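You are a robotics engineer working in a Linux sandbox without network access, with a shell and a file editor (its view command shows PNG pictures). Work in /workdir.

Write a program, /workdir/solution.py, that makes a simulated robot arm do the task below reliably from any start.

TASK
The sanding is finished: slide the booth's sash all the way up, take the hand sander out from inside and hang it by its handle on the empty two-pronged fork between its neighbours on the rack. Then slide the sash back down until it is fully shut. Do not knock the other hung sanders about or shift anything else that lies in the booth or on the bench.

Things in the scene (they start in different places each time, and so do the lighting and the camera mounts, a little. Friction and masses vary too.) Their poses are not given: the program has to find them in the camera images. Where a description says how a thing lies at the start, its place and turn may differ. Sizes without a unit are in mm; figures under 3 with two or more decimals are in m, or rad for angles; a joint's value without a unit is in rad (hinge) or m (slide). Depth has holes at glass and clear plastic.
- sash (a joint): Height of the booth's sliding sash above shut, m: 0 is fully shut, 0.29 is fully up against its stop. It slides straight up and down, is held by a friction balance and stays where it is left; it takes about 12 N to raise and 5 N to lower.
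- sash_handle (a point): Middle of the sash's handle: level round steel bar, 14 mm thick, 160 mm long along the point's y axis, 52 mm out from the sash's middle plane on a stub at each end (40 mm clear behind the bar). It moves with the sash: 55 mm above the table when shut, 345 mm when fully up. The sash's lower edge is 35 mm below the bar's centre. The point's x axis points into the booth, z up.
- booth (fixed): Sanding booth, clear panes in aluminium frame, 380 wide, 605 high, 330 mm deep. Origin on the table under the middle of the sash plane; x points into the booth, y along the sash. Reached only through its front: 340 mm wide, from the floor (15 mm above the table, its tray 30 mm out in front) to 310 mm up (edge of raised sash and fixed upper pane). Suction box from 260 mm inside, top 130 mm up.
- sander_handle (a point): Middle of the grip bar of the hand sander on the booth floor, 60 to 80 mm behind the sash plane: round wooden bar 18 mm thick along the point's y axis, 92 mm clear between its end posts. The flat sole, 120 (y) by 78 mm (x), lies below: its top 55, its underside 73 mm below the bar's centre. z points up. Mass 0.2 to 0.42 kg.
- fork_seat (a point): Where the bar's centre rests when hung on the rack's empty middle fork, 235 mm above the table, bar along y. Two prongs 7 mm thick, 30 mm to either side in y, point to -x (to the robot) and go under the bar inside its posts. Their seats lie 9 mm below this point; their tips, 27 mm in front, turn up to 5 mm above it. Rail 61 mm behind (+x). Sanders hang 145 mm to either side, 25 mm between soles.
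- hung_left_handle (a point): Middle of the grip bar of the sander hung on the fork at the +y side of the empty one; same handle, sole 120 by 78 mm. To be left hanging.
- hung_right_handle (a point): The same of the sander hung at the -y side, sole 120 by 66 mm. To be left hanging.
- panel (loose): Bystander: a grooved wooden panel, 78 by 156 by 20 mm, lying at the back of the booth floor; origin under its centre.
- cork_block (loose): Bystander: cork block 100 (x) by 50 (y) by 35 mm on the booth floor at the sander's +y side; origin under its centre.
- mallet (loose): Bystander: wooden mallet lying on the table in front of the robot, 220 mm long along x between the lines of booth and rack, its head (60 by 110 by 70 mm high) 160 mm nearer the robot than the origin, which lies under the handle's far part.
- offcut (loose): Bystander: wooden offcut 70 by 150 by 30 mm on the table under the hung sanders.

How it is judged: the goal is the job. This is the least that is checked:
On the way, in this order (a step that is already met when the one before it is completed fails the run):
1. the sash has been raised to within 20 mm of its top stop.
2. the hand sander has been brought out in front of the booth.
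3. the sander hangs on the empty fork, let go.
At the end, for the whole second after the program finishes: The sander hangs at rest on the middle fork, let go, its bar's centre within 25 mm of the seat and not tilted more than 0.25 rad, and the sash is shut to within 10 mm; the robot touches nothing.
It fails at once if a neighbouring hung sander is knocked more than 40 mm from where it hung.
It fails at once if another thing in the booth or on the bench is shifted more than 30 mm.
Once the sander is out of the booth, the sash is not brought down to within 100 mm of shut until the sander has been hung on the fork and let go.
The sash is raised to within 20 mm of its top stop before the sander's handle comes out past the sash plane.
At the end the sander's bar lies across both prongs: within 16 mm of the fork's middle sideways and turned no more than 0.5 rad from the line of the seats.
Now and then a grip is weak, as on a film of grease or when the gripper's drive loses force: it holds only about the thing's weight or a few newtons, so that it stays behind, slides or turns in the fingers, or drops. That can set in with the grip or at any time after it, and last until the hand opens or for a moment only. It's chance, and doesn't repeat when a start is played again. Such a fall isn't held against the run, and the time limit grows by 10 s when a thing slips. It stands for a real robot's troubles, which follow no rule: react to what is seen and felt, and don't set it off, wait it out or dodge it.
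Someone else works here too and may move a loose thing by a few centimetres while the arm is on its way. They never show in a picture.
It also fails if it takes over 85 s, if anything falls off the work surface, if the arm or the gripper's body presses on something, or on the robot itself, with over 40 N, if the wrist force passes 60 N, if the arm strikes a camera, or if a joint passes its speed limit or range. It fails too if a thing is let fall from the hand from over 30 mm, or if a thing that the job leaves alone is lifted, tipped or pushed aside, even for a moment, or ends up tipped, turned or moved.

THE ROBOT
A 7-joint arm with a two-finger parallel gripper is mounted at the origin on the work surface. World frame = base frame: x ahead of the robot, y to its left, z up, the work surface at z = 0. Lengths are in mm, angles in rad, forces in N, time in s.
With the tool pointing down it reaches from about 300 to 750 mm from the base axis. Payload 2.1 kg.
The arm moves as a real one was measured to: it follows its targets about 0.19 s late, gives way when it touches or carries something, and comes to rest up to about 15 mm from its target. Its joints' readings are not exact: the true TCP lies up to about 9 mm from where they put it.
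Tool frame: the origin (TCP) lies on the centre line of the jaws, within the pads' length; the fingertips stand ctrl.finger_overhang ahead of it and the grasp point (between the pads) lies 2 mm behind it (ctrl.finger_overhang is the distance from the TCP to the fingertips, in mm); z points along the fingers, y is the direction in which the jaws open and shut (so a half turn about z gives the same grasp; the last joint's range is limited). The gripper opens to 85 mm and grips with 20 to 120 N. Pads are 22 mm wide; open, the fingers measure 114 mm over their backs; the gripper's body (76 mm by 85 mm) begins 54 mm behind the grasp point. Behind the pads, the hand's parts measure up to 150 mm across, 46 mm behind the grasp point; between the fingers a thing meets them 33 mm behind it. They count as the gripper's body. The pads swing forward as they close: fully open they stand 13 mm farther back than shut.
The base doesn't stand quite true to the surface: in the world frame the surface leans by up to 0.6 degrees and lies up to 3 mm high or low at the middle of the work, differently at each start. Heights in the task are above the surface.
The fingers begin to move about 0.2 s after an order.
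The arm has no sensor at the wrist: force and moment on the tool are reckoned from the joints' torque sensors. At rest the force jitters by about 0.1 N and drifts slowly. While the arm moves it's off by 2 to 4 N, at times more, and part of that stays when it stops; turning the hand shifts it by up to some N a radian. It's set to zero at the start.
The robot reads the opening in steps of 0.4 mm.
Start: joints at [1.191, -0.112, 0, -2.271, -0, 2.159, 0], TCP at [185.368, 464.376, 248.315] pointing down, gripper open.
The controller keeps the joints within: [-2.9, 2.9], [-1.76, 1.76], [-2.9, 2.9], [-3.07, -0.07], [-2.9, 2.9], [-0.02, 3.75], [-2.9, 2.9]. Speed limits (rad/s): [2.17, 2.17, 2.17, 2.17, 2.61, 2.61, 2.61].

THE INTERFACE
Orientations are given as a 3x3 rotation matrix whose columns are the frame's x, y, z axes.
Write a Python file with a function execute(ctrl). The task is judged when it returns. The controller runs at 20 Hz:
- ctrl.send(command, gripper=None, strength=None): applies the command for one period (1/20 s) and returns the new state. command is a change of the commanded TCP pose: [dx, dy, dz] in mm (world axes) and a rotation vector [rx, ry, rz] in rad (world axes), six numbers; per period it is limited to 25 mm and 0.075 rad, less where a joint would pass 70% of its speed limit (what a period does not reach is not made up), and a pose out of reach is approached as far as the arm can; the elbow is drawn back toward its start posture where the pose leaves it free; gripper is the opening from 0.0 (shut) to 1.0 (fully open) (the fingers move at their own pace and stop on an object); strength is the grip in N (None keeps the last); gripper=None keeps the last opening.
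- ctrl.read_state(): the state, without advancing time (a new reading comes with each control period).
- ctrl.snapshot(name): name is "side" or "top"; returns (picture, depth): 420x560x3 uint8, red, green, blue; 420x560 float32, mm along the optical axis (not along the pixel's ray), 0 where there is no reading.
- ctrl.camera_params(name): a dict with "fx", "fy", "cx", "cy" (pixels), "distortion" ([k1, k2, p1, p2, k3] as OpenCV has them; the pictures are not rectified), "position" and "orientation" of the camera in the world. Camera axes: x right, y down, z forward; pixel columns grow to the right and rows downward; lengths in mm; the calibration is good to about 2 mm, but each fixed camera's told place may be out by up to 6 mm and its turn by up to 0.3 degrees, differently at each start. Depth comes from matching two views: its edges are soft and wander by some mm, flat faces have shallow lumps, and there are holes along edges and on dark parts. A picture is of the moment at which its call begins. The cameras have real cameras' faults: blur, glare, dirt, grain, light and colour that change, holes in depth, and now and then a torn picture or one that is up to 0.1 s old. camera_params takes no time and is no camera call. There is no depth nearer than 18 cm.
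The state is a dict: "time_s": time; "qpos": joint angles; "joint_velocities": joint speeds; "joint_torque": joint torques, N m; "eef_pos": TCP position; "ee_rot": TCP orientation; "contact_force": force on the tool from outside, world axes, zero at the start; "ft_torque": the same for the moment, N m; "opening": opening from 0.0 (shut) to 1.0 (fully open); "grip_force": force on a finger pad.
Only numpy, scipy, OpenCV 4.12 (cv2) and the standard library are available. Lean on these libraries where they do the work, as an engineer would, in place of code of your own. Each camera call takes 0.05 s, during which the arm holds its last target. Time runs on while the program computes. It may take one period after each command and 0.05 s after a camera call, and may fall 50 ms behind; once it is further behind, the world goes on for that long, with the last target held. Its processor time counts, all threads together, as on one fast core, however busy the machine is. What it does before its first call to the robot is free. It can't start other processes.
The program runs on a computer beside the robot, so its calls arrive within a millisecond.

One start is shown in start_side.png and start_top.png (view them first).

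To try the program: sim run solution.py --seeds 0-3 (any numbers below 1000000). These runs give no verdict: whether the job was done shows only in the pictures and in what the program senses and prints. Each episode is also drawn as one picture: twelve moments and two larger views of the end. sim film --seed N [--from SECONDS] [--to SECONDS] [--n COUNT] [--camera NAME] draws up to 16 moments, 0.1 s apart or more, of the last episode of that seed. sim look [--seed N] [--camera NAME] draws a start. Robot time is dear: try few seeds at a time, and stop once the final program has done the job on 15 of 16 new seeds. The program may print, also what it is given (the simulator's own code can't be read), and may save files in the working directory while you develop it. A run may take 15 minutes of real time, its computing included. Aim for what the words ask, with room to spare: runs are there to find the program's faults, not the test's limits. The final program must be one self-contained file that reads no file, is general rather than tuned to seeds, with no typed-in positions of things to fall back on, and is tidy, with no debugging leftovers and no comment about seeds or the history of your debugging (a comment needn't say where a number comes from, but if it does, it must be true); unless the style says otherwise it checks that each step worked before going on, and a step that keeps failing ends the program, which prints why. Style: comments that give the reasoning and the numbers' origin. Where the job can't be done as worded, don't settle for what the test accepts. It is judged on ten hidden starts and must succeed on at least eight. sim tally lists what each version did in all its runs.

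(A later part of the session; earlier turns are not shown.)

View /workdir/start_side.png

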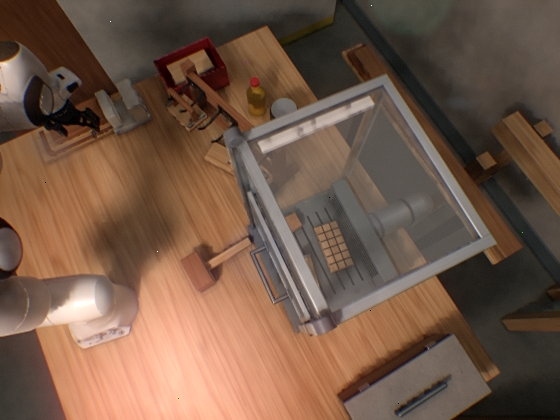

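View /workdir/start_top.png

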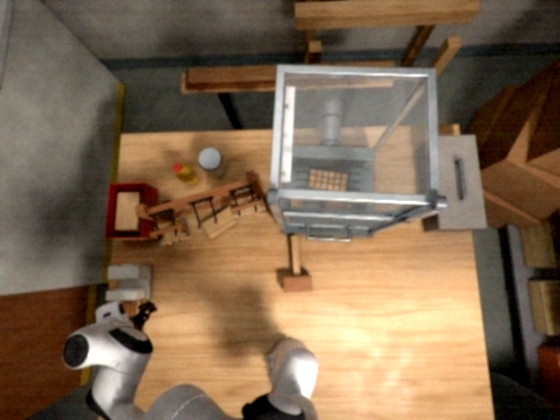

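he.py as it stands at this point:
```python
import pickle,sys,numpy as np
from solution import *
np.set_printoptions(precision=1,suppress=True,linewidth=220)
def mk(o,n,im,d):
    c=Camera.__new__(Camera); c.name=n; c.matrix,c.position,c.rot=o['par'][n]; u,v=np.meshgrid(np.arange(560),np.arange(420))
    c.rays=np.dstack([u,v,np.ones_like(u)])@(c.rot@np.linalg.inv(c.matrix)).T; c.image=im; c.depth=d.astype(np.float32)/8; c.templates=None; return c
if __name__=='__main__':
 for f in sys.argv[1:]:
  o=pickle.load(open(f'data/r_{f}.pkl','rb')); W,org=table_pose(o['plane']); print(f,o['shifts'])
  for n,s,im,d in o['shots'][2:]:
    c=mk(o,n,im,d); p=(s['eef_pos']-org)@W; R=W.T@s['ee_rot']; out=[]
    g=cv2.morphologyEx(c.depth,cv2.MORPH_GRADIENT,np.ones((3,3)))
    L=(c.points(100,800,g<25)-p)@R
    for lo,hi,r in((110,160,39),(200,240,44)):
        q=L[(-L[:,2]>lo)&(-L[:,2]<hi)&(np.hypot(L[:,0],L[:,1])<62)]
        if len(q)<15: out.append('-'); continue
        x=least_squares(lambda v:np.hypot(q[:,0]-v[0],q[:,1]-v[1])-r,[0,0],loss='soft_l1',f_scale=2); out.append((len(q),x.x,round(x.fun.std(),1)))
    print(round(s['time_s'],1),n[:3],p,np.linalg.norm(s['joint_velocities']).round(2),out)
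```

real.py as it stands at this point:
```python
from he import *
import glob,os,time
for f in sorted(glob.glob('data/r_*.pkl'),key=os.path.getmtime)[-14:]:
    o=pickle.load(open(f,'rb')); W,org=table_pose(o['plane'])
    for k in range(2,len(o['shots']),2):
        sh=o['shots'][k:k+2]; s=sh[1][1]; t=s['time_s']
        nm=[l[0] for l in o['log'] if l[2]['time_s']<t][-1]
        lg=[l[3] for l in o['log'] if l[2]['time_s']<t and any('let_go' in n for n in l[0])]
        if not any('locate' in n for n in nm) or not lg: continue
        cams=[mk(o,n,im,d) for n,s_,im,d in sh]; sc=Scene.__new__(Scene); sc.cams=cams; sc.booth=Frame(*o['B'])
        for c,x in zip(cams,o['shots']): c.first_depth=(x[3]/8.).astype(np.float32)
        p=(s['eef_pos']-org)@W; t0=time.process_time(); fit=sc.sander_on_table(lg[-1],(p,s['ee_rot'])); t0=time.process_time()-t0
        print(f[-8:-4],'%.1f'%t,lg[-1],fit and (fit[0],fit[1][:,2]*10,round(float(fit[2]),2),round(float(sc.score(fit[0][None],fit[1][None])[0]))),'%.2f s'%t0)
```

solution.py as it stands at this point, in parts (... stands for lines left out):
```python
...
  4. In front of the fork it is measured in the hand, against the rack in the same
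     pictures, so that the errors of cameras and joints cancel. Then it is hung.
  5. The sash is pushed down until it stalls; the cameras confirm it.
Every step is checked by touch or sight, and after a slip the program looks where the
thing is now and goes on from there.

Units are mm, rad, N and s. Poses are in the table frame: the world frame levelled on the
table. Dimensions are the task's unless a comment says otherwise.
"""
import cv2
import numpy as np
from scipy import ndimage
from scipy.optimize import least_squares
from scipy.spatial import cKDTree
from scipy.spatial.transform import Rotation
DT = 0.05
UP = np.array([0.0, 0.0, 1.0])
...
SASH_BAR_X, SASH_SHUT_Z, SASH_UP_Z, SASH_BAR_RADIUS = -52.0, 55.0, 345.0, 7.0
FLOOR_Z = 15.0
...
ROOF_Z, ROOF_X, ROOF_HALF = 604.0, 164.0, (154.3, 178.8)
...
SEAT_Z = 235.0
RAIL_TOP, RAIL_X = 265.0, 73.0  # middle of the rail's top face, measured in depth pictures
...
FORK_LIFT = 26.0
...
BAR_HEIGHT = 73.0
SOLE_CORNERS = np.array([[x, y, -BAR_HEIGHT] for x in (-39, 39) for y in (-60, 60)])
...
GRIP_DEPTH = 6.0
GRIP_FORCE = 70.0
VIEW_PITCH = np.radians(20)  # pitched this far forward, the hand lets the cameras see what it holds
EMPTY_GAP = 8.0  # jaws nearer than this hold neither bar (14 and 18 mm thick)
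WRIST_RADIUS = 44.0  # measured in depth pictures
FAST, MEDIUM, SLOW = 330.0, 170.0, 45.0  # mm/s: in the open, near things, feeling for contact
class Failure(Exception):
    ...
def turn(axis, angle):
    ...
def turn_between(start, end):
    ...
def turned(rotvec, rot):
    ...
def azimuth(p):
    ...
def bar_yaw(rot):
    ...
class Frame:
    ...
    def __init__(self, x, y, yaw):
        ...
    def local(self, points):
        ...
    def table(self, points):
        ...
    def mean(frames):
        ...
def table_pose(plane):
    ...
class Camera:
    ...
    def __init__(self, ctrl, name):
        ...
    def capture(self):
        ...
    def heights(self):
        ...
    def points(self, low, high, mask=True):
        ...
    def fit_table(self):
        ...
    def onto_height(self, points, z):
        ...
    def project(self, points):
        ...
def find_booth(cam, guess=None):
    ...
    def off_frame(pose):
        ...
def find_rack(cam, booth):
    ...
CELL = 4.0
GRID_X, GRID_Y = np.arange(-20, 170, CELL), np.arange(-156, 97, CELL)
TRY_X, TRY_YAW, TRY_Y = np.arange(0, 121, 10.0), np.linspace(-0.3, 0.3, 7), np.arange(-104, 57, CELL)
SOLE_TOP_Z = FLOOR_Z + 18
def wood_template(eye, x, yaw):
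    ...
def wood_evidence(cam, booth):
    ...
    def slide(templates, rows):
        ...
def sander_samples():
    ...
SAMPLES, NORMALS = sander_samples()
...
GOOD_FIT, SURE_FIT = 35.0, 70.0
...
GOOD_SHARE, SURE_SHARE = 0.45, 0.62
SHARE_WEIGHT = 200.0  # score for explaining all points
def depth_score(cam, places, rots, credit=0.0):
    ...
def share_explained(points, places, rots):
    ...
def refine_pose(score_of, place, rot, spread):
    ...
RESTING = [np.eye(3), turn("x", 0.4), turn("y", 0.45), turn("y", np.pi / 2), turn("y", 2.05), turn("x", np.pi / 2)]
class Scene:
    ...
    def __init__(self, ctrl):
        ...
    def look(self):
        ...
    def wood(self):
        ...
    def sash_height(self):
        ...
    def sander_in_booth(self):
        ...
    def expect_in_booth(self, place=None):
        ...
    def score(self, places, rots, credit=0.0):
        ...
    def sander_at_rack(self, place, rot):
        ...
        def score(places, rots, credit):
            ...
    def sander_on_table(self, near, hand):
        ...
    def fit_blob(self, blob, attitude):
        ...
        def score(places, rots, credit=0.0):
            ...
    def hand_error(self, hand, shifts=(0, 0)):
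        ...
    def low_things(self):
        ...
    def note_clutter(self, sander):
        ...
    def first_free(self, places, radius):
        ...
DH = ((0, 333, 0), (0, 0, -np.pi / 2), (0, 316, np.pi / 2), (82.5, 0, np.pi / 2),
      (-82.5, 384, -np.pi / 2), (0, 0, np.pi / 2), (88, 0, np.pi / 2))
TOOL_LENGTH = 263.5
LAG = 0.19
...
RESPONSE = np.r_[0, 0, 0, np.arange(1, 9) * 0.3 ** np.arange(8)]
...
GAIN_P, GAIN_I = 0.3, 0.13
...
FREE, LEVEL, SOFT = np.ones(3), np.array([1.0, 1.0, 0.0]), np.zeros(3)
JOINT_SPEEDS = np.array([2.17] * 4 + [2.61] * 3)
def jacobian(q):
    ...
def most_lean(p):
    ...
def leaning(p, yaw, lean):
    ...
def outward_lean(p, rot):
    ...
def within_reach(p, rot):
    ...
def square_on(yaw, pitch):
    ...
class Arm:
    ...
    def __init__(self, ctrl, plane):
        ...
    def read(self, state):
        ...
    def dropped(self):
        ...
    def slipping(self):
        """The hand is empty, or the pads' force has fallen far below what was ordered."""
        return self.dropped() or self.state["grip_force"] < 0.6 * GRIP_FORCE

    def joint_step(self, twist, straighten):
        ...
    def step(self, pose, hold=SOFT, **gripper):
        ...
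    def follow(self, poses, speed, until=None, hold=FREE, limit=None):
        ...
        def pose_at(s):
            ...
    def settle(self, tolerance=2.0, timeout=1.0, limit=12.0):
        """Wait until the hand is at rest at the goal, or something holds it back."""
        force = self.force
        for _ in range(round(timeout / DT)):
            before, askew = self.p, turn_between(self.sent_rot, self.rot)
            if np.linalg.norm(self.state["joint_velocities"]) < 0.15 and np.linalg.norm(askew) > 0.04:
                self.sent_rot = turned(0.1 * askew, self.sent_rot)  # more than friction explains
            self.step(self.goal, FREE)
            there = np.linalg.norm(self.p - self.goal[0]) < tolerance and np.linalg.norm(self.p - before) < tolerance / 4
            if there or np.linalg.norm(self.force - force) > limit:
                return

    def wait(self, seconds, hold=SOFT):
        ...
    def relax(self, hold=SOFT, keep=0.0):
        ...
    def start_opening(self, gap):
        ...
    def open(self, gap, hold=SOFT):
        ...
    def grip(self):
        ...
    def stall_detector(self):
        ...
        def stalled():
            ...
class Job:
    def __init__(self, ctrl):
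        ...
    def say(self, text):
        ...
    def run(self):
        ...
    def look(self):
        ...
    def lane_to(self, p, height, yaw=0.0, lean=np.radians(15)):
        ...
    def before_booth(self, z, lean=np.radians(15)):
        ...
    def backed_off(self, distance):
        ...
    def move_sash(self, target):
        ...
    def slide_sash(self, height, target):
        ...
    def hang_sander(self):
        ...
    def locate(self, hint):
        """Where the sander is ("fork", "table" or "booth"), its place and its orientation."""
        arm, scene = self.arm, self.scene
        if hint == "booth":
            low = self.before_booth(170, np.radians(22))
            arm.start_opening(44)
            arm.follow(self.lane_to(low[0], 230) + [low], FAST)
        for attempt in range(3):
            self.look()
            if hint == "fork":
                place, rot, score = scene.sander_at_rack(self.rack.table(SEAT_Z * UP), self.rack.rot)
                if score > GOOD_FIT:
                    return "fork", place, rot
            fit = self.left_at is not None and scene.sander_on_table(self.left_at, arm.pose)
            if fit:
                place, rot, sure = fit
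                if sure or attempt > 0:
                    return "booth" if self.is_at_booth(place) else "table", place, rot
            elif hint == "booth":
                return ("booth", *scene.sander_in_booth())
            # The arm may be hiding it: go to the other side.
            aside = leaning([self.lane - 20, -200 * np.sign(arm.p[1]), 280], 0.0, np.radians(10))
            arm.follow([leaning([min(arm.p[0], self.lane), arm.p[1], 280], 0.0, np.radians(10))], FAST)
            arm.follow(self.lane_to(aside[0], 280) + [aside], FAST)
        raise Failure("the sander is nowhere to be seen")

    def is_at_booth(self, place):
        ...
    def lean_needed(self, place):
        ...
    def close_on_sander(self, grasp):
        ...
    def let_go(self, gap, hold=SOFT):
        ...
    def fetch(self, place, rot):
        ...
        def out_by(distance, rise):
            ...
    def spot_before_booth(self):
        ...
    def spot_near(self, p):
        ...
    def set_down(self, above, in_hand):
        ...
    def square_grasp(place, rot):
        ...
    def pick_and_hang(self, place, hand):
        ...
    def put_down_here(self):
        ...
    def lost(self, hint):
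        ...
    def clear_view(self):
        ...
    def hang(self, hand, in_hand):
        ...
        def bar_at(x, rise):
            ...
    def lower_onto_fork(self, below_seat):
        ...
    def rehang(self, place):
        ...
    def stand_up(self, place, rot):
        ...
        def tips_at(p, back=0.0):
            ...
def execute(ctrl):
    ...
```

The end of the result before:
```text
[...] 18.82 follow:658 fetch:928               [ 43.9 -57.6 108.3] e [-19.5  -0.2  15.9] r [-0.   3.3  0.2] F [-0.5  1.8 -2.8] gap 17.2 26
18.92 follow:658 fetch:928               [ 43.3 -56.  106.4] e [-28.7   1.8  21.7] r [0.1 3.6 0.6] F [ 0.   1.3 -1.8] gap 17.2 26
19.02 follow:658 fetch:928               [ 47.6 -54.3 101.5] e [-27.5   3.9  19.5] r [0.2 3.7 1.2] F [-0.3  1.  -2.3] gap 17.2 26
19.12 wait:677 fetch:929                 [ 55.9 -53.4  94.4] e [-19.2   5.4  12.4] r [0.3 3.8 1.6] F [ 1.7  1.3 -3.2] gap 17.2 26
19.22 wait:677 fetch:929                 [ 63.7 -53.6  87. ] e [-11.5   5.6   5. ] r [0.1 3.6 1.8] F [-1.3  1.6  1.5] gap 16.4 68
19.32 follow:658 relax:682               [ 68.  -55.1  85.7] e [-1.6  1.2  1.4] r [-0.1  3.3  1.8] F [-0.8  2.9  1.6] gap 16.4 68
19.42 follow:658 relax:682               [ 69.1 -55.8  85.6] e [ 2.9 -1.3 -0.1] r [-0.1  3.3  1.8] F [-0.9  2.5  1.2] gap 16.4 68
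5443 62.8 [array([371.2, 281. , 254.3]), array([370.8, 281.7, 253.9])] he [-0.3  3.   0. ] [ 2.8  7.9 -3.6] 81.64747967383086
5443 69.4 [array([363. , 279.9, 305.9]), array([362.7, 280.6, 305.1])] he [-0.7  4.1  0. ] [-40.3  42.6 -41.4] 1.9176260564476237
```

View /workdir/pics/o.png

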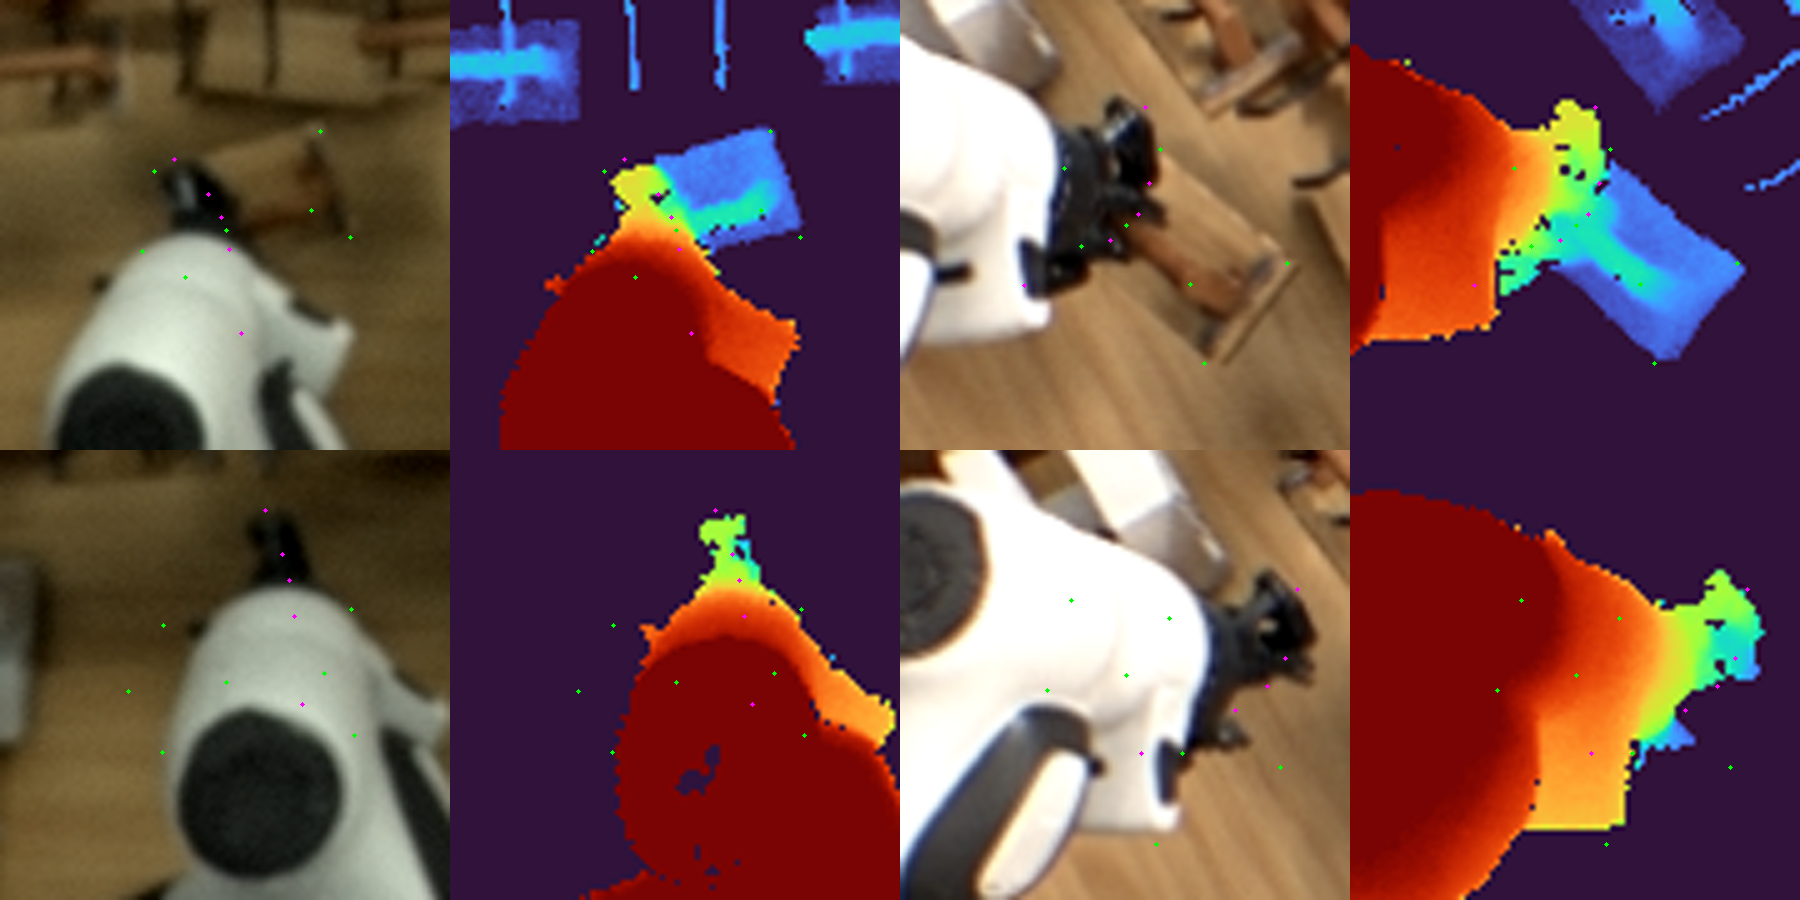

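```bash
cd /workdir && python3 - <<'E'
exec(open('ed.py').read())
between("            if fit:\n                place, rot, sure = fit","            # The arm may be hiding it",'''            place, rot, sure = fit or (None, None, False)
            if fit and not self.is_at_booth(place):
                if sure or attempt > 0:
                    return "table", place, rot
            # Depth sees only part of the booth's floor, but the cork block is not where the hand was.
            elif fit and (sure or np.hypot(*(place - self.left_at)[:2]) < 70):
                return "booth", place, rot
            elif hint == "booth":
                return ("booth", *scene.sander_in_booth())
''')
rep("""            if np.linalg.norm(self.state["joint_velocities"]) < 0.15 and np.linalg.norm(askew) > 0.04:
                self.sent_rot = turned(0.1 * askew, self.sent_rot)  # more than friction explains
""","""            if np.linalg.norm(self.state["joint_velocities"]) < 0.15 and np.linalg.norm(askew) > 0.04:
                # More than friction explains: the controller has dropped part of a turn.
                self.sent_rot = turned(0.1 * askew, self.sent_rot)
""")
rep("            if there or np.linalg.norm(self.force - force) > limit:","            if (there and np.linalg.norm(askew) < 0.1) or np.linalg.norm(self.force - force) > limit:")
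save()
E
python3 -m pyflakes solution.py; awk 'length>125{print FILENAME": "FNR": "length}' solution.py; sed -n 275,470p solution.py
```

```bash
cd /workdir && sed -n 715,1150p solution.py
```

```text
solution.py:822:9: local variable 'arm' is assigned to but never used
solution.py: 810: 131
solution.py: 1057: 132
    off = [(43 * s, y, -55) for s in (-1, 1) for y in ys] + [(x, y, -55) for y in (-68, -63, 63, 68) for x in xs]
    off += [(16 * s, y, 2) for s in (-1, 1) for y in ys[1::2]] + [(0, y, 5) for y in (-68, -63, 63, 68)]
    on = np.array(on, np.float32)
    return np.vstack([on[:, :3], np.array(off, np.float32)]), on[:, 3:]


SAMPLES, NORMALS = sander_samples()
# Depth scores, both cameras together, as measured: a standing sander partly behind the hand
# scores 85 to 135; on its end it shows less, about 45 in rendered test pictures.
GOOD_FIT, SURE_FIT = 35.0, 70.0
# Soft edges scatter a quarter of a thing's points: true poses explained 0.67 to 0.81 of them.
GOOD_SHARE, SURE_SHARE = 0.45, 0.62
SHARE_WEIGHT = 200.0  # score for explaining all points


def depth_score(cam, places, rots, credit=0.0):
    """How well each pose explains the depth picture. Samples hidden behind the arm earn only the credit."""
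    rots = (cam.rot.T @ rots).astype(np.float32)
    centres = ((places - cam.position) @ cam.rot).astype(np.float32)
    u, v, z = (cam.matrix.astype(np.float32) @ (rots @ SAMPLES.T + centres[:, :, None])).transpose(1, 0, 2)
    seen = cv2.remap(cam.depth, u / z, v / z, cv2.INTER_NEAREST)
    beyond = np.where(seen > 0, seen - z, -99)
    solid = np.exp(-0.5 * (beyond / 5) ** 2) - np.clip((beyond - 6) / 10, 0, 1)
    to_eye = -centres / np.linalg.norm(centres, axis=1, keepdims=True)
    facing = np.clip(((to_eye[:, None] @ rots)[:, 0] @ NORMALS.T - 0.4) / 0.4, 0, 1)
    hidden, n = credit * (beyond < -70), len(NORMALS)
    return (facing * (hidden + solid)[:, :n]).sum(axis=1) + 0.6 * (hidden - solid)[:, n:].sum(axis=1)


def share_explained(points, places, rots):
    """For each pose, the share of the points that lie on the sander, taken as four boxes."""
    x, y, z = ((points.astype(np.float32) - places[:, None].astype(np.float32)) @ rots.astype(np.float32)).transpose(2, 0, 1)
    x, y = abs(x), abs(y)
    sole = np.maximum(np.maximum(x - 39, y - 60), abs(z + 64) - 9)
    bar = np.maximum(np.maximum(x - 9, y - 58), abs(z) - 9)
    posts = np.maximum(np.maximum(x - 9, abs(y - 52) - 6), abs(z + 28) - 28)
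    return np.exp(-0.5 * (np.minimum(np.minimum(sole, bar), posts) / 5) ** 2).mean(axis=1)


def refine_pose(score_of, place, rot, spread):
    """Cross-entropy search near a pose (the score has no useful gradient). Returns place, orientation, score.

    Hidden samples get some credit, or the fit would creep out from behind the hand.
    """
    rng = np.random.default_rng(0)
    spread = np.array(spread, float)
    mean, root = np.zeros(6), np.diag(spread)
    for _ in range(8):
        trials = mean + rng.standard_normal((300, 6)) @ root.T
        scores = score_of(place + trials[:, :3], rot @ Rotation.from_rotvec(trials[:, 3:]).as_matrix(), 0.4)
        best = trials[np.argsort(0.5 * ((trials / spread) ** 2).sum(axis=1) - scores)[:30]]
        step, mean = best - mean, best.mean(axis=0)
        root = np.linalg.cholesky(0.7 * np.cov(best.T) + 0.3 * step.T @ step / len(best) + 1e-3 * np.diag(spread ** 2))
    place, rot = place + mean[:3], rot @ Rotation.from_rotvec(mean[3:]).as_matrix()
    return place, rot, score_of(place[None], rot[None], 0.0)[0]


# Ways the sander can come to rest: on its sole, the same with an end or an edge propped up
# (on the mallet, say), on the sole's long edge, on that edge and the bar, and on one end.
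RESTING = [np.eye(3), turn("x", 0.4), turn("y", 0.45), turn("y", np.pi / 2), turn("y", 2.05), turn("x", np.pi / 2)]


class Scene:
    """What the two cameras know together."""

    def __init__(self, ctrl):
        self.cams = [Camera(ctrl, "top"), Camera(ctrl, "side")]
        self.plane = np.mean([cam.plane for cam in self.cams], axis=0)
        booths = [find_booth(self.cams[0])]
        booths.append(find_booth(self.cams[1], booths[0]))  # the side camera may see only part of the roof
        self.booth = Frame.mean(booths)
        for cam, booth in zip(self.cams, booths):  # share out the cameras' errors of place
            cam.position = cam.position + self.booth.origin - booth.origin
        racks = [find_rack(cam, self.booth) for cam in self.cams]
        if not any(racks):
            raise Failure("the rack's rail and prongs are in neither picture")
        self.rack = Frame.mean([rack for rack in racks if rack])
        self.rack_shifts = [(rack or self.rack).origin - self.rack.origin for rack in racks]
        self.clutter = self.first_clutter = self.low_things()
        # Where in the booth the sander may be. It starts 60 to 80 mm behind the sash, and
        # shows best now: the raised sash will lie over the upper pane.
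        self.belief = self.wood() - 0.5 * ((TRY_X[:, None, None] - 70) / 5) ** 2 / 2

    def look(self):
        for cam in self.cams:
            cam.capture()

    def wood(self):
        return sum(wood_evidence(cam, self.booth) for cam in self.cams)

    def sash_height(self):
        """Height of the sash handle's centre, from the ridge it makes in depth."""
        tops = []
        for cam in self.cams:
            q = self.booth.local(cam.points(35, SASH_UP_Z + 25))
            z = q[(abs(q[:, 0] - SASH_BAR_X) < 12) & (abs(q[:, 1]) < 70), 2]
            if len(z) >= 30:
                tops.append(np.percentile(z, 85))
        if not tops:
            raise Failure("the sash handle is in neither picture")
        return (np.mean(tops) if np.ptp(tops) < 10 else max(tops)) - SASH_BAR_RADIUS

    def sander_in_booth(self):
        """Place and orientation of the sander behind the panes.

        Earlier evidence counts only up to a cap, so that a clear new picture of a sander
        that has been moved wins over it.
        """
        now = self.wood()
        total = now + np.maximum(self.belief - self.belief.max(), -8) - 0.5 * (TRY_YAW[:, None] / 0.15) ** 2
        total -= 0.5 * ((TRY_X[:, None, None] - TRY_X[self.belief.max(axis=(1, 2)).argmax()]) / 20) ** 2
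        self.belief = total
        weight = np.exp(total - total.max())
        weight *= abs(TRY_Y - TRY_Y[total.max(axis=(0, 1)).argmax()]) < 15
        x, yaw, y = (np.average(g, weights=weight) for g in np.meshgrid(TRY_X, TRY_YAW, TRY_Y, indexing="ij"))
        return self.booth.table([x, y, FLOOR_Z + BAR_HEIGHT]), turn("z", self.booth.yaw + yaw)

    def expect_in_booth(self, place=None):
        """Forget where the sander was in the booth; it may have been left at a known place."""
        self.belief = np.zeros_like(self.belief) - 0.5 * ((TRY_X[:, None, None] - 70) / 40) ** 2
        if place is not None:
            x, y, _ = self.booth.local(place)
            self.belief = self.belief - 0.5 * ((TRY_X[:, None, None] - x) / 12) ** 2 - 0.5 * ((TRY_Y - y) / 20) ** 2

    def score(self, places, rots, credit=0.0):
        return sum(depth_score(cam, places, rots, credit) for cam in self.cams)

    def sander_at_rack(self, place, rot):
        """Refine a pose near the fork, in each picture relative to the rack as that camera sees it.

        A half-hidden sander shows its turn poorly, so the expected one stands unless
        another fits clearly better.
        """
        def score(places, rots, credit):
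            return sum(depth_score(cam, places + shift, rots, credit) for cam, shift in zip(self.cams, self.rack_shifts))
        as_expected = refine_pose(score, place, rot, [9, 9, 9, 0.01, 0.04, 0.01])
        otherwise = refine_pose(score, place, rot, [10, 10, 10, 0.15, 0.25, 0.12])
        return otherwise if otherwise[2] > as_expected[2] + 14 else as_expected

    def sander_on_table(self, near, hand):
        """Best pose for the sander among the low things around a place that weren't there at the start.

        Returns its place, its orientation and whether that is sure, or None.
        """
        new = np.vstack([cam.points(14, 135, (cam.first_depth == 0) | (cam.depth < cam.first_depth - 12))
                         for cam in self.cams])
        in_hand = (new - hand[0]) @ hand[1]
        new = new[(np.hypot(*(new - near)[:, :2].T) < 260)
                  & ((np.hypot(in_hand[:, 0], in_hand[:, 1]) > 80) | (in_hand[:, 2] > 25))]
        count, xs, ys = np.histogram2d(new[:, 0], new[:, 1], [np.arange(100, 860, 10), np.arange(-850, 860, 10)])
        density = ndimage.gaussian_filter(count, 2.5)
        peaks = np.argwhere((density == ndimage.maximum_filter(density, 9)) & (density > 0.8))
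        fits = []
        for i, j in sorted(peaks.tolist(), key=lambda peak: -density[tuple(peak)])[:2]:
            blob = new[np.hypot(new[:, 0] - xs[i] - 5, new[:, 1] - ys[j] - 5) < 90]
            for attitude in RESTING:
                place, rot, share, score = self.fit_blob(blob[::len(blob) // 100 + 1], attitude)
                sure = score > SURE_FIT and share > SURE_SHARE
                if sure and rot[2, 2] > np.cos(0.15):  # standing flat, as it mostly is: no need to try more
                    return place, rot, sure
                if score > GOOD_FIT and share > GOOD_SHARE:
                    fits.append((score + SHARE_WEIGHT * share, (place, rot, sure)))
        return max(fits, key=lambda fit: fit[0])[1] if fits else None

    def fit_blob(self, blob, attitude):
        """Fit the sander to a blob of points, starting from one attitude at every turn.

        The depth score alone favours a standing sander, which shows the most, so the share
        of the blob that a pose explains counts too. Returns place, orientation, share, score.
        """
        def score(places, rots, credit=0.0):
            return self.score(places, rots, credit) + SHARE_WEIGHT * share_explained(blob, places, rots)

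        shifts = np.array([[x, y, z] for x in range(-24, 25, 12) for y in range(-24, 25, 12) for z in (0, 12, 24)])
        rots = np.repeat(turn("z", np.arange(24)[:, None] * np.pi / 12) @ attitude, len(shifts), axis=0)
        height = -(SAMPLES[:len(NORMALS)] @ attitude[2]).min()
        places = np.tile(shifts, (24, 1)) + [*blob[:, :2].mean(axis=0), height]
        places[:, :2] += 40 * rots[:, :2, 2]  # the blob's middle lies between bar and sole
        best = score(places, rots).argmax()
        place, rot, total = refine_pose(score, places[best], rots[best], [9, 9, 9, 0.2, 0.2, 0.2])
        share = share_explained(blob, place[None], rot[None])[0]
        return place, rot, share, total - SHARE_WEIGHT * share

    def hand_error(self, hand, shifts=(0, 0)):
        """Where the cameras see the hand's axis, less where the joints put it, in tool axes.

        Depth pictures show a bare cylinder 200 to 240 mm behind the TCP.
        """
        rings = []
        for cam, shift in zip(self.cams, shifts):
            smooth = cv2.morphologyEx(cam.depth, cv2.MORPH_GRADIENT, np.ones((3, 3), np.uint8)) < 25
            q = (cam.points(100, 800, smooth) - shift - hand[0]) @ hand[1]
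            rings.append(q[(abs(q[:, 2] + 220) < 20) & (np.hypot(q[:, 0], q[:, 1]) < WRIST_RADIUS + 18), :2])
        ring = np.vstack(rings)
        if len(ring) < 80:
            return np.zeros(3)
```

```text

# ---------------------------------------------------------------- the job

class Job:
    def __init__(self, ctrl):
        self.scene = Scene(ctrl)
        self.arm = Arm(ctrl, self.scene.plane)
        self.booth, self.rack = self.scene.booth, self.scene.rack
        self.overhang = ctrl.finger_overhang
        self.side = np.sign(self.booth.origin[1])
        # The hand crosses between booth and rack along this x, 110 mm in front of both.
        self.lane = min(420, *(frame.table([-110, y, 0])[0] for frame in (self.booth, self.rack)
                               for y in (0, -200 * np.sign(frame.origin[1]))))
        # What the arm reads minus what the cameras say, as far as gripping the sash shows it.
        self.offset = np.zeros(3)
        self.left_at = None  # where the hand last let go of the sander, or lost it

    def say(self, text):
        print("%5.1f s: %s" % (self.arm.state["time_s"], text))

    def run(self):
        self.move_sash(SASH_UP_Z)
        self.hang_sander()
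        self.move_sash(SASH_SHUT_Z)

    def look(self):
        self.arm.settle(4.0, 0.7)
        self.scene.look()
        self.arm.wait(DT)  # for a reading that goes with the pictures

    def lane_to(self, p, height, yaw=0.0, lean=np.radians(15)):
        """Poses on the lane between the hand and p."""
        start = self.arm.goal[0][1]
        ys = [y for y in (-150, 0, 150) if min(start, p[1]) + 50 < y < max(start, p[1]) - 50]
        lean = min(lean, most_lean([self.lane, 0, height]) - 0.08)  # spare, for moving fast
        return [leaning([self.lane, y, height], yaw, lean) for y in sorted(ys, reverse=bool(start > p[1]))]

    def before_booth(self, z, lean=np.radians(15)):
        """A pose clear of the sash handle, far enough to the side not to be cramped against the base."""
        p = self.booth.table([-135, 0, z])
        outward = max(0, np.sqrt(max(0, 400 ** 2 - p[0] ** 2)) - abs(p[1]))
        return leaning(self.booth.table([-135, self.side * outward, z]), self.booth.yaw, lean)

    def backed_off(self, distance):
        """The hand drawn back along its fingers, leaning less where the joints need that."""
        p, rot = self.arm.goal
        return within_reach(p - distance * rot[:, 2], rot)

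    # ------------------------------------------------------------ sash

    def move_sash(self, target):
        """Slide the sash to the stop at the target height of its handle."""
        height = self.scene.sash_height()
        for _ in range(5):
            stalled = self.slide_sash(height, target)
            self.look()
            height = self.scene.sash_height()
            self.say("the sash is %.0f mm above shut" % (height - SASH_SHUT_Z))
            # Depth is good to about 3 mm here; a stall with the bar in hand adds confidence.
            if abs(height - target) < (6 if stalled else 3.5):
                return
        raise Failure("the sash will not go to its stop")

    def slide_sash(self, height, target):
        """Grip the handle, slide it until it stalls, let go and back off. True if it stalled in the hand."""
        arm = self.arm
        bar = self.booth.table([SASH_BAR_X, 0, height]) + self.offset
        # Pitched 30 degrees the half-open hand stays some 15 mm off the pane.
        lean = np.arctan(np.tan(np.radians(30)) / np.cos(azimuth(bar) - self.booth.yaw))
        lean = min(lean, *(most_lean([*bar[:2], z]) for z in np.linspace(height, target - 25, 6)))
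        rot = leaning(bar, self.booth.yaw, lean)[1]
        grasp = bar + GRIP_DEPTH * rot[:, 2]
        ready = leaning(bar - 55 * rot[:, 2], self.booth.yaw, lean)

        arm.start_opening(44)
        route = self.lane_to(bar, max(230, height))
        if route or abs(arm.p[2] - ready[0][2]) > 40 or np.linalg.norm(arm.p - ready[0]) > 80:
            route.append(self.before_booth(max(ready[0][2] + 30, 150)))
        arm.follow(route + [ready], FAST)
        arm.settle(4.0)
        if arm.follow([(grasp, rot)], MEDIUM / 2, limit=15):
            arm.settle(limit=8)
        else:
            arm.relax()

        stalled = False
        before = arm.p
        if arm.grip():
            arm.relax()
            self.offset = self.offset + rot[:, 1] * (rot[:, 1] @ (arm.p - before))
            # The arm gives some 30 mm under the sash's 12 N, so the goal has to run ahead of the stop.
            way = np.sign(target - 200)
            end = arm.p + UP * (target - height + (15 if way > 0 else -3))
            if arm.follow([(end, rot)], MEDIUM, arm.dropped, hold=SOFT, limit=35):
                stall = arm.stall_detector()
                stalled = not arm.follow([(end + way * 60 * UP, rot)], SLOW, lambda: stall() or arm.dropped(), hold=SOFT, limit=25)
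            stalled = stalled and not arm.dropped()
            arm.relax(keep=way * 10 * UP)  # a few N stay on, lest the hand drag the sash off its stop
        arm.open(44)
        arm.follow([self.backed_off(55)], MEDIUM)
        arm.follow([self.before_booth(max(arm.goal[0][2] - 20, 140))], FAST)
        return stalled

    # ------------------------------------------------------------ sander

    def hang_sander(self):
        """Work the sander from wherever it is toward the fork until it is seen hanging there."""
        arm = self.arm
        where = "booth"
        for _ in range(10):
            where, place, rot = self.locate(where)
            self.scene.note_clutter(place)
            if where == "fork":
                off = self.rack.local(place) - SEAT_Z * UP
                self.say("the sander hangs %s mm from the seat" % np.round(off))
                if abs(off[1]) < 14 and np.hypot(off[0], off[2]) < 15 and rot[2, 2] > np.cos(0.18):
                    return
                where = self.rehang(place)
            elif rot[2, 2] < np.cos(0.7):
                self.say("the sander lies on its side")
                where = self.stand_up(place, rot)
            else:
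                hand = self.square_grasp(place, rot)
                cramped = self.lean_needed(place) > outward_lean(place, hand) + 0.05
                if where == "booth" or cramped or rot[2, 2] < np.cos(0.2):
                    where = self.fetch(place, rot)
                else:
                    where = self.pick_and_hang(place, hand)
        raise Failure("the sander could not be got onto the fork")

    def locate(self, hint):
        """Where the sander is ("fork", "table" or "booth"), its place and its orientation."""
        arm, scene = self.arm, self.scene
        if hint == "booth":
            low = self.before_booth(170, np.radians(22))
            arm.start_opening(44)
            arm.follow(self.lane_to(low[0], 230) + [low], FAST)
        for attempt in range(3):
            self.look()
            if hint == "fork":
                place, rot, score = scene.sander_at_rack(self.rack.table(SEAT_Z * UP), self.rack.rot)
                if score > GOOD_FIT:
                    return "fork", place, rot
            fit = self.left_at is not None and scene.sander_on_table(self.left_at, arm.pose)
            place, rot, sure = fit or (None, None, False)
            if fit and not self.is_at_booth(place):
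                if sure or attempt > 0:
                    return "table", place, rot
            # Depth sees only part of the booth's floor, but the cork block is not where the hand was.
            elif fit and (sure or np.hypot(*(place - self.left_at)[:2]) < 70):
                return "booth", place, rot
            elif hint == "booth":
                return ("booth", *scene.sander_in_booth())
            # The arm may be hiding it: go to the other side.
            aside = leaning([self.lane - 20, -200 * np.sign(arm.p[1]), 280], 0.0, np.radians(10))
            arm.follow([leaning([min(arm.p[0], self.lane), arm.p[1], 280], 0.0, np.radians(10))], FAST)
            arm.follow(self.lane_to(aside[0], 280) + [aside], FAST)
        raise Failure("the sander is nowhere to be seen")

    def is_at_booth(self, place):
        x, y, _ = self.booth.local(place)
        return x > -60 and abs(y) < 190

    def lean_needed(self, place):
        """The outward lean with which the hand at place passes under the raised sash handle and the rack's load."""
        overhangs = [(self.booth, 250, SASH_BAR_X, SASH_UP_Z, SASH_BAR_RADIUS + WRIST_RADIUS + 24),
                     (self.rack, 260, -27, SEAT_Z, WRIST_RADIUS + 15)]
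        if abs(self.rack.local(place)[1]) > 45:
            overhangs.append((self.rack, 260, -39, SEAT_Z - BAR_HEIGHT, 72))  # soles against the open hand
        lean = 0.0
        for frame, half_width, x, z, clearance in overhangs:
            q = frame.local(place)
            if abs(q[1]) < half_width:
                pitch = np.arctan2(q[0] - x, z - q[2]) + np.arcsin(min(1, clearance / np.hypot(q[0] - x, z - q[2])))
                lean = max(lean, np.arctan2(np.sin(pitch), np.cos(pitch) * np.cos(azimuth(place) - frame.yaw)))
        return lean

    def close_on_sander(self, grasp):
        """Go the last stretch to the grasp and grip. True if the hand holds the bar."""
        arm = self.arm
        if arm.follow([grasp], MEDIUM / 2, limit=12):
            arm.settle(limit=6)
        else:
            arm.relax()
        return arm.grip() and arm.gap < 24  # any wider is not the 18 mm bar

    def let_go(self, gap, hold=SOFT):
        self.left_at = self.arm.p
        self.arm.relax(hold)
        self.arm.open(gap, hold)

    def fetch(self, place, rot):
        """Take the sander from under an overhang and stand it on the table. Returns where to look next."""
        arm = self.arm
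        yaw = bar_yaw(rot)
        lean = min(max(self.lean_needed(place), np.radians(20)), most_lean(place))
        frame, clear = (self.booth, 95) if abs(self.booth.local(place)[1]) < 230 else (self.rack, 130)
        inward, depth = frame.rot[:, 0], max(0, frame.local(place)[0] + clear)
        self.say("fetching the sander from %s" % np.round(place))
        place = place + self.offset

        def out_by(distance, rise):
            return leaning(place - min(distance, depth) * inward + rise * UP, yaw, lean)

        spot = self.spot_before_booth()
        grasp = leaning(place + GRIP_DEPTH * out_by(0, 0)[1][:, 2], yaw, lean)
        arm.start_opening(68)  # wider, and the lower finger would meet the sole
        arm.follow(self.lane_to(place, 230) + [out_by(depth, 65), out_by(85, 45), out_by(35, 36)], MEDIUM * 1.3)
        arm.settle(5.0)
        held = touched = self.close_on_sander(grasp)
        if held:
            held = arm.follow([out_by(10, 18), out_by(80, 32), out_by(depth, 48)], MEDIUM, arm.slipping, limit=25)
        if not held:
            self.say("the sander is not held")
            if not arm.dropped():  # weak or blocked: put it back down where it is
                floor = FLOOR_Z if self.is_at_booth(arm.p + 10 * inward) else 0.0
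                down = within_reach(np.r_[arm.p[:2], floor + BAR_HEIGHT - GRIP_DEPTH], arm.goal[1])
                arm.follow([down], MEDIUM, arm.dropped, limit=10)
                arm.wait(0.2)
            self.scene.expect_in_booth(arm.p if touched else None)
            was_in_booth = self.is_at_booth(arm.p)
            self.let_go(68)
            arm.follow([self.backed_off(45), out_by(depth + 20, 85)], MEDIUM)
            return "booth" if was_in_booth else "table"
        # Turning with the base keeps the sander about level under a hand that leans outward.
        above = leaning(spot + 130 * UP, yaw + azimuth(spot) - azimuth(place), min(lean, most_lean(spot + 60 * UP)))
        return self.set_down(above, grasp[1].T @ rot)

    def spot_before_booth(self):
        """A place on the table in front of the booth, toward its outer side, where the arm is not cramped."""
        spots = [[-110, self.side * y - self.booth.origin[1], 0] for y in (260, 290, 320, 350, 230)]
        return self.scene.first_free(self.booth.table(spots), 95)

    def spot_near(self, p):
        """The nearest place, at p's height, over free table. Only the lane is sure to be clear of booth and rack."""
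        spots = np.array([[min(p[0], self.lane) - dx, p[1] + dy, p[2]] for dx in (0, 30) for dy in range(-200, 201, 20)])
        return self.scene.first_free(spots[np.argsort(np.linalg.norm(spots - p, axis=1))], 85)

    def set_down(self, above, in_hand):
        """Carry the sander to a pose, lower it onto the table and let go. in_hand is its orientation in the hand."""
        arm = self.arm
        if not arm.follow(self.lane_to(above[0], 180) + [above], MEDIUM * 1.3, arm.slipping):
            return self.put_down_here()
        touch = np.r_[above[0][:2], -(SOLE_CORNERS @ (above[1] @ in_hand).T)[:, 2].min() - GRIP_DEPTH]
        arm.follow([(touch + 15 * UP, above[1])], MEDIUM, arm.dropped, limit=12)
        # Aiming 20 mm too low covers the error of height and the sag; the soft arm presses with a few N.
        arm.follow([(touch - 20 * UP, above[1])], SLOW, arm.stall_detector(), hold=LEVEL, limit=7)
        arm.wait(0.1)
        self.let_go(68)
        arm.follow([self.backed_off(50)], MEDIUM)
        p = arm.goal[0] + 45 * UP
        arm.follow([leaning(p, bar_yaw(above[1] @ in_hand), np.radians(28))], FAST)
        return "table"

    @staticmethod
    def square_grasp(place, rot):
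        """Hand orientation square to a standing sander's bar, pitched only as far as that leans it outward."""
        askew = (bar_yaw(rot) - azimuth(place) + 1.1) % np.pi - 1.1  # see leaning()
        return square_on(azimuth(place) + askew, min(VIEW_PITCH * max(np.cos(askew), 0) ** 2, most_lean(place)))

    def pick_and_hang(self, place, hand):
        """Grip the standing sander in the middle of its bar and take it to the fork."""
        arm = self.arm
        self.say("picking the sander up at %s" % np.round(place))
        place = place - arm.rot @ self.scene.hand_error(arm.pose)
        yaw, pitch = np.arctan2(hand[0, 0], -hand[1, 0]), np.arccos(min(1, -hand[2, 2]))
        ready = place - 45 * hand[:, 2]
        route = self.lane_to(place, 230)
        if np.linalg.norm((arm.p - ready)[:2]) > 60 or np.linalg.norm(turn_between(arm.rot, hand)) > 0.6:
            route.append(within_reach(ready + 60 * UP, hand))
        arm.start_opening(68)
        arm.follow(route + [within_reach(ready, hand)], FAST)
        arm.settle(4.0)
        if not self.close_on_sander((place + GRIP_DEPTH * hand[:, 2], hand)):
            return self.lost("table")
        in_hand = arm.rot.T @ turn("z", yaw)

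        # Carried low, a sander that slips is likely to land on its sole; at 170 mm the sole
        # passes over the mallet and the hand is still clear of the hung sanders.
        hand_at_rack = square_on(self.rack.yaw, pitch)
        front = self.rack.table([-95, 0, 170])
        route = [within_reach(arm.goal[0] + 45 * UP, hand), leaning(np.r_[arm.goal[0][:2], 160], yaw, pitch)]
        route += self.lane_to(front, 170, 0.0, pitch) + [leaning(front, self.rack.yaw, pitch)]
        if not arm.follow(route, FAST, arm.slipping):
            return self.put_down_here()
        return self.hang(hand_at_rack, in_hand)

    def put_down_here(self):
        """The grip is failing over the table: get the sander down before it falls, beside anything in the way."""
        arm = self.arm
        if not arm.dropped():
            self.say("the grip is weak")
            here = (arm.p + arm.goal[0]) / 2  # about where the lagging hand can stop
            if arm.p[2] > 115:  # lower than that it has only just been lifted, and its place is free
                here = self.spot_near(here)
                route = [within_reach(np.r_[here[:2], z], arm.goal[1]) for z in (here[2], BAR_HEIGHT + 20)]
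                if not arm.follow(route, FAST, arm.dropped, limit=12):
                    arm.relax()
                    here = arm.goal[0]
            down = within_reach(np.r_[here[:2], BAR_HEIGHT - GRIP_DEPTH], arm.goal[1])
            arm.follow([down], MEDIUM / 2, arm.dropped, limit=10)
            arm.wait(0.3)
        return self.lost("table")

    def lost(self, hint):
        """The hand has lost the sander or put it down: open it and get it out of the cameras' way."""
        self.say("the sander is not held")
        arm = self.arm
        self.let_go(44)
        arm.follow([self.backed_off(60)], MEDIUM)
        self.clear_view()
        return hint

    def clear_view(self):
        """Draw the hand up and back to the lane, leaning, so that the cameras see what is under it."""
        x, y, z = self.arm.goal[0]
        p = np.array([min(x, self.lane), y, max(z, 230)])
        self.arm.follow([leaning(p, azimuth(p), np.radians(22))], FAST)

    def hang(self, hand, in_hand):
        """Measure the held sander in front of the fork, set it on the prongs and let go.

        in_hand is the sander's orientation in the hand when it was gripped.
        """
        arm, rack, scene = self.arm, self.rack, self.scene
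        bar = -GRIP_DEPTH * UP  # its centre in the hand

        def bar_at(x, rise):
            return rack.table([x, 0, SEAT_Z + rise]) - hand @ bar, hand

        for _ in range(2):
            # A hand too upright would hide the sander, so it is tipped for the look. That swings
            # the sole toward the prongs, and the hand stays back by as much.
            tip = max(0, VIEW_PITCH - np.arcsin(hand[:, 2] @ rack.rot[:, 0]))
            view = bar_at(-85 - BAR_HEIGHT * tip, FORK_LIFT)[0], turned(-tip * rack.rot[:, 1], hand)
            if arm.follow([view], FAST, arm.slipping):
                self.look()
            if arm.slipping():
                return self.put_down_here()
            fingers = scene.hand_error(arm.pose, scene.rack_shifts)
            place, rot, score = scene.sander_at_rack(arm.p + arm.rot @ (fingers - GRIP_DEPTH * UP), arm.rot @ in_hand)
            bar, askew = (place - arm.p) @ arm.rot, turn_between(hand @ arm.rot.T @ rot, rack.rot)
            self.say("in the hand the bar is %.0f mm off centre and turned %.2f rad" % (bar[0] - fingers[0], np.linalg.norm(askew)))
            # The fingers and the sander's posts each have some 13 mm of room beside the prongs.
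            if score < GOOD_FIT or abs(bar[0] - fingers[0]) > 16 or np.linalg.norm(askew) > 0.35:
                break
            in_hand = arm.rot.T @ rot
            hand = turned(askew, hand) if np.linalg.norm(askew) > 0.1 else hand  # less does no harm
            bar[0] += 0.35 * (fingers[0] - bar[0])  # share the room between the two
            arm.follow([bar_at(-65, FORK_LIFT)], MEDIUM, arm.slipping)
            arm.settle(4.0, 0.6)
            if arm.slipping():
                return self.put_down_here()
            # From here on the fork is the nearest safe place, however weak the grip.
            if arm.follow([bar_at(0, FORK_LIFT)], MEDIUM * 0.7, arm.dropped, limit=12):
                return self.lower_onto_fork(bar_at(0, -14))
            if arm.dropped():
                return self.lost("fork")
            self.say("the sander met something on the way in")
        self.say("that grip will not do for the fork")
        return self.set_down(within_reach(self.spot_near(rack.table([-130, 0, 170])), hand), in_hand)

    def lower_onto_fork(self, below_seat):
        arm, rack = self.arm, self.rack
        arm.settle(3.0, 0.6, limit=6)
        # Aiming below the seat takes the sander's weight off the soft arm.
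        arm.follow([below_seat], SLOW, arm.stall_detector(), hold=LEVEL, limit=7)
        arm.wait(0.2, LEVEL)
        self.let_go(44, LEVEL)
        arm.follow([self.backed_off(50)], MEDIUM)
        arm.follow([leaning(rack.table([-120, 0, SEAT_Z + 70]), rack.yaw, np.radians(20))], FAST)
        return "fork"

    def rehang(self, place):
        """Take a badly hung sander off the fork, fingers between the prongs, and hang it again."""
        arm, rack = self.arm, self.rack
        hand = square_on(rack.yaw, VIEW_PITCH)
        x, y, z = rack.local(place)
        grasp = rack.table([x, np.clip(y, -6, 6), z]) + GRIP_DEPTH * hand[:, 2]
        grasp -= arm.rot @ self.scene.hand_error(arm.pose, self.scene.rack_shifts)
        arm.follow([(grasp - 55 * hand[:, 2], hand)], FAST)
        arm.settle(4.0)
        if not self.close_on_sander((grasp, hand)):
            return self.lost("fork")
        in_hand = arm.rot.T @ rack.rot
        raised = grasp + UP * max(8, SEAT_Z + FORK_LIFT - z)
        arm.follow([(raised, hand)], MEDIUM / 2, arm.dropped, limit=15)
        arm.settle(4.0)
        if arm.dropped() or not arm.follow([(raised - (85 + x) * rack.rot[:, 0], hand)], MEDIUM, arm.dropped, limit=15):
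            return self.lost("fork")
        return self.hang(hand, in_hand)

    def stand_up(self, place, rot):
        """Tip a toppled sander back onto its sole by pushing the sole's upper edge with shut fingers."""
        arm = self.arm
        way = -rot[:, 2] * LEVEL / np.hypot(*rot[:2, 2])  # from the bar toward the sole
        body, corners = place + SAMPLES[:len(NORMALS)] @ rot.T, place + SOLE_CORNERS @ rot.T
        corners = corners[np.argsort(corners[:, 2])]
        pivot, height = corners[:2].mean(axis=0), corners[2:, 2].mean() - 20
        # Start behind all that reaches up to the fingertips; stop with the sole 35 degrees past
        # upright, well over its balance (the sole is 18 mm thick, half a finger 11 mm).
        start = ((body[body[:, 2] > height - 6] - pivot) @ way).min() - 27
        end = (height - pivot[2]) * np.tan(np.radians(35)) - 18 - 11
        ends = [pivot * LEVEL + along * way + height * UP for along in (start, end)]
        lean = max(np.radians(5), *(self.lean_needed(p) for p in ends))
        shift = arm.rot @ self.scene.hand_error(arm.pose) * LEVEL

        def tips_at(p, back=0.0):
            p, hand = leaning(p - shift, azimuth(way) - np.pi / 2, lean)
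            return within_reach(p - (self.overhang + back) * hand[:, 2], hand)

        # Coming in along the fingers keeps the clearance that the lean gives.
        arm.start_opening(0)
        arm.follow(self.lane_to(place, 230) + [tips_at(ends[0], 110)], FAST)
        if arm.follow([tips_at(ends[0])], MEDIUM, limit=10):
            arm.settle(4.0, limit=6)
            arm.follow([tips_at(ends[1])], SLOW * 1.5, limit=12)
            arm.settle(4.0, limit=6)
        self.left_at = arm.p
        arm.follow([self.backed_off(70)], MEDIUM)
        self.clear_view()
        return "booth" if self.is_at_booth(place + 60 * way) else "table"


def execute(ctrl):
    try:
        Job(ctrl).run()
    except Failure as reason:
        print("Stopped:", reason)
```

```bash
cd /workdir && python3 - <<'E'
exec(open('ed.py').read())
rep('''seen hanging there."""
        arm = self.arm
''','''seen hanging there."""
''')
rep("""                stalled = not arm.follow([(end + way * 60 * UP, rot)], SLOW, lambda: stall() or arm.dropped(), hold=SOFT, limit=25)
""","""                stalled = not arm.follow([(end + way * 60 * UP, rot)], SLOW,
                                         lambda: stall() or arm.dropped(), hold=SOFT, limit=25)
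""")
rep("""            self.say("in the hand the bar is %.0f mm off centre and turned %.2f rad" % (bar[0] - fingers[0], np.linalg.norm(askew)))
""","""            off_centre, angle = bar[0] - fingers[0], np.linalg.norm(askew)
            self.say("in the hand the bar is %.0f mm off centre and turned %.2f rad" % (off_centre, angle))
""")
rep("abs(bar[0] - fingers[0]) > 16 or np.linalg.norm(askew) > 0.35","abs(off_centre) > 16 or angle > 0.35")
rep("if np.linalg.norm(askew) > 0.1 else hand","if angle > 0.1 else hand")
rep("bar[0] += 0.35 * (fingers[0] - bar[0])","bar[0] -= 0.35 * off_centre")
rep("""            self.say("the sander met something on the way in")
""","""            self.say("the sander met something on the way in")
            arm.follow([bar_at(-85, FORK_LIFT)], MEDIUM, arm.dropped)
""")
rep("""        if arm.dropped() or not arm.follow([(raised - (85 + x) * rack.rot[:, 0], hand)], MEDIUM, arm.dropped, limit=15):
            return self.lost("fork")
        return self.hang(hand, in_hand)
""","""        if arm.follow([(raised - (85 + x) * rack.rot[:, 0], hand)], MEDIUM, arm.dropped, limit=15):
            return self.hang(hand, in_hand)
        if arm.dropped():
            return self.lost("fork")
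        arm.follow([(raised, hand)], MEDIUM / 2, arm.dropped)  # caught on the prongs' tips: put it back
        return self.lower_onto_fork((grasp - 14 * UP, hand))
""")
rep("""    x, y, z = ((points.astype(np.float32) - places[:, None].astype(np.float32)) @ rots.astype(np.float32)).transpose(2, 0, 1)
""","""    x, y, z = ((points - places[:, None]) @ rots).astype(np.float32).transpose(2, 0, 1)
""")
rep("""# Depth scores, both cameras together, as measured: a standing sander partly behind the hand
# scores 85 to 135; on its end it shows less, about 45 in rendered test pictures.""","""# Depth scores of both cameras together, as measured: a sander partly behind the hand scores
# 80 to 135 standing or hung, and 60 to 85 held. On its end it shows less: about 45 in
# synthetic pictures.""")
rep("""table. Dimensions are the task's unless a comment says otherwise.
""","""table. Sizes of things are the task's or measured in the pictures; clearances, speeds and
force limits are chosen, and were checked in the simulator.
""")
rep("""        overhangs = [(self.booth, 250""","""        # Frame, half width, the edge's x and z, and how far the hand's axis must stay from it.
        overhangs = [(self.booth, 250""")
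rep("""        spot = self.spot_before_booth()
""","""        # In and out the hand stays low, for its wrist to pass under the sash handle; 36 mm up
        # the open fingers still clear the bar.
        spot = self.spot_before_booth()
""")
rep("""                if abs(off[1]) < 14 and np.hypot""","""                # Inside the task's 16 mm sideways, 25 mm in all and 0.25 rad.
                if abs(off[1]) < 14 and np.hypot""")
rep("""            elif rot[2, 2] < np.cos(0.7):
""","""            elif rot[2, 2] < np.cos(0.7):  # more than leaning on the mallet's handle explains
""")
rep("""        return self.dropped() or self.state["grip_force"] < 0.6 * GRIP_FORCE""","""        # Measured: a sound grip reads 68 N and steady, a weak one 8 to 37 N.
        return self.dropped() or self.state["grip_force"] < 0.6 * GRIP_FORCE""")
save()
E
python3 -m pyflakes solution.py; cat > ev.py <<'E'
from he import *
import glob,os
for f in sorted(glob.glob('data/r_*.pkl'),key=os.path.getmtime):
    o=pickle.load(open(f,'rb')); B=Frame(*o['B']); out=[]
    for k in (0,4):
        cams=[mk(o,n,im,d) for n,s,im,d in o['shots'][k:k+2]]
        e=sum(wood_evidence(c,B) for c in cams); y=e[6:9].max(axis=(0,1)); out+=[y.max().round(1),np.ptp(y).round(1),TRY_Y[y.argmax()]]
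    print(f,*out)
E
python3 ev.py
```

```text
data/r_5667.pkl 33.1 32.9 -16.0 25.4 24.7 -16.0
data/r_5129.pkl 34.1 33.0 -24.0 24.7 23.5 -28.0
data/r_4723.pkl 26.9 26.1 -44.0 25.5 24.7 -44.0
data/r_5386.pkl 37.4 36.7 -20.0 34.3 33.0 -20.0
data/r_5597.pkl 12.5 12.0 0.0 14.5 14.3 8.0
data/r_4877.pkl 19.0 18.5 -40.0 16.2 15.7 -32.0
data/r_5461.pkl 45.6 44.9 -40.0 38.1 37.3 -40.0
data/r_4766.pkl 34.8 34.2 -32.0 37.0 36.5 -28.0
data/r_5770.pkl 42.1 42.0 -56.0 27.4 26.7 -52.0
data/r_5130.pkl 34.2 33.9 -16.0 23.6 23.3 -20.0
data/r_5015.pkl 23.5 23.3 0.0 12.1 12.1 -4.0
data/r_4735.pkl 14.6 14.4 -40.0 6.0 5.8 -40.0
data/r_5729.pkl 17.6 17.2 -24.0 15.0 14.7 -24.0
data/r_5443.pkl 38.5 38.2 -56.0 27.3 27.0 -56.0
```

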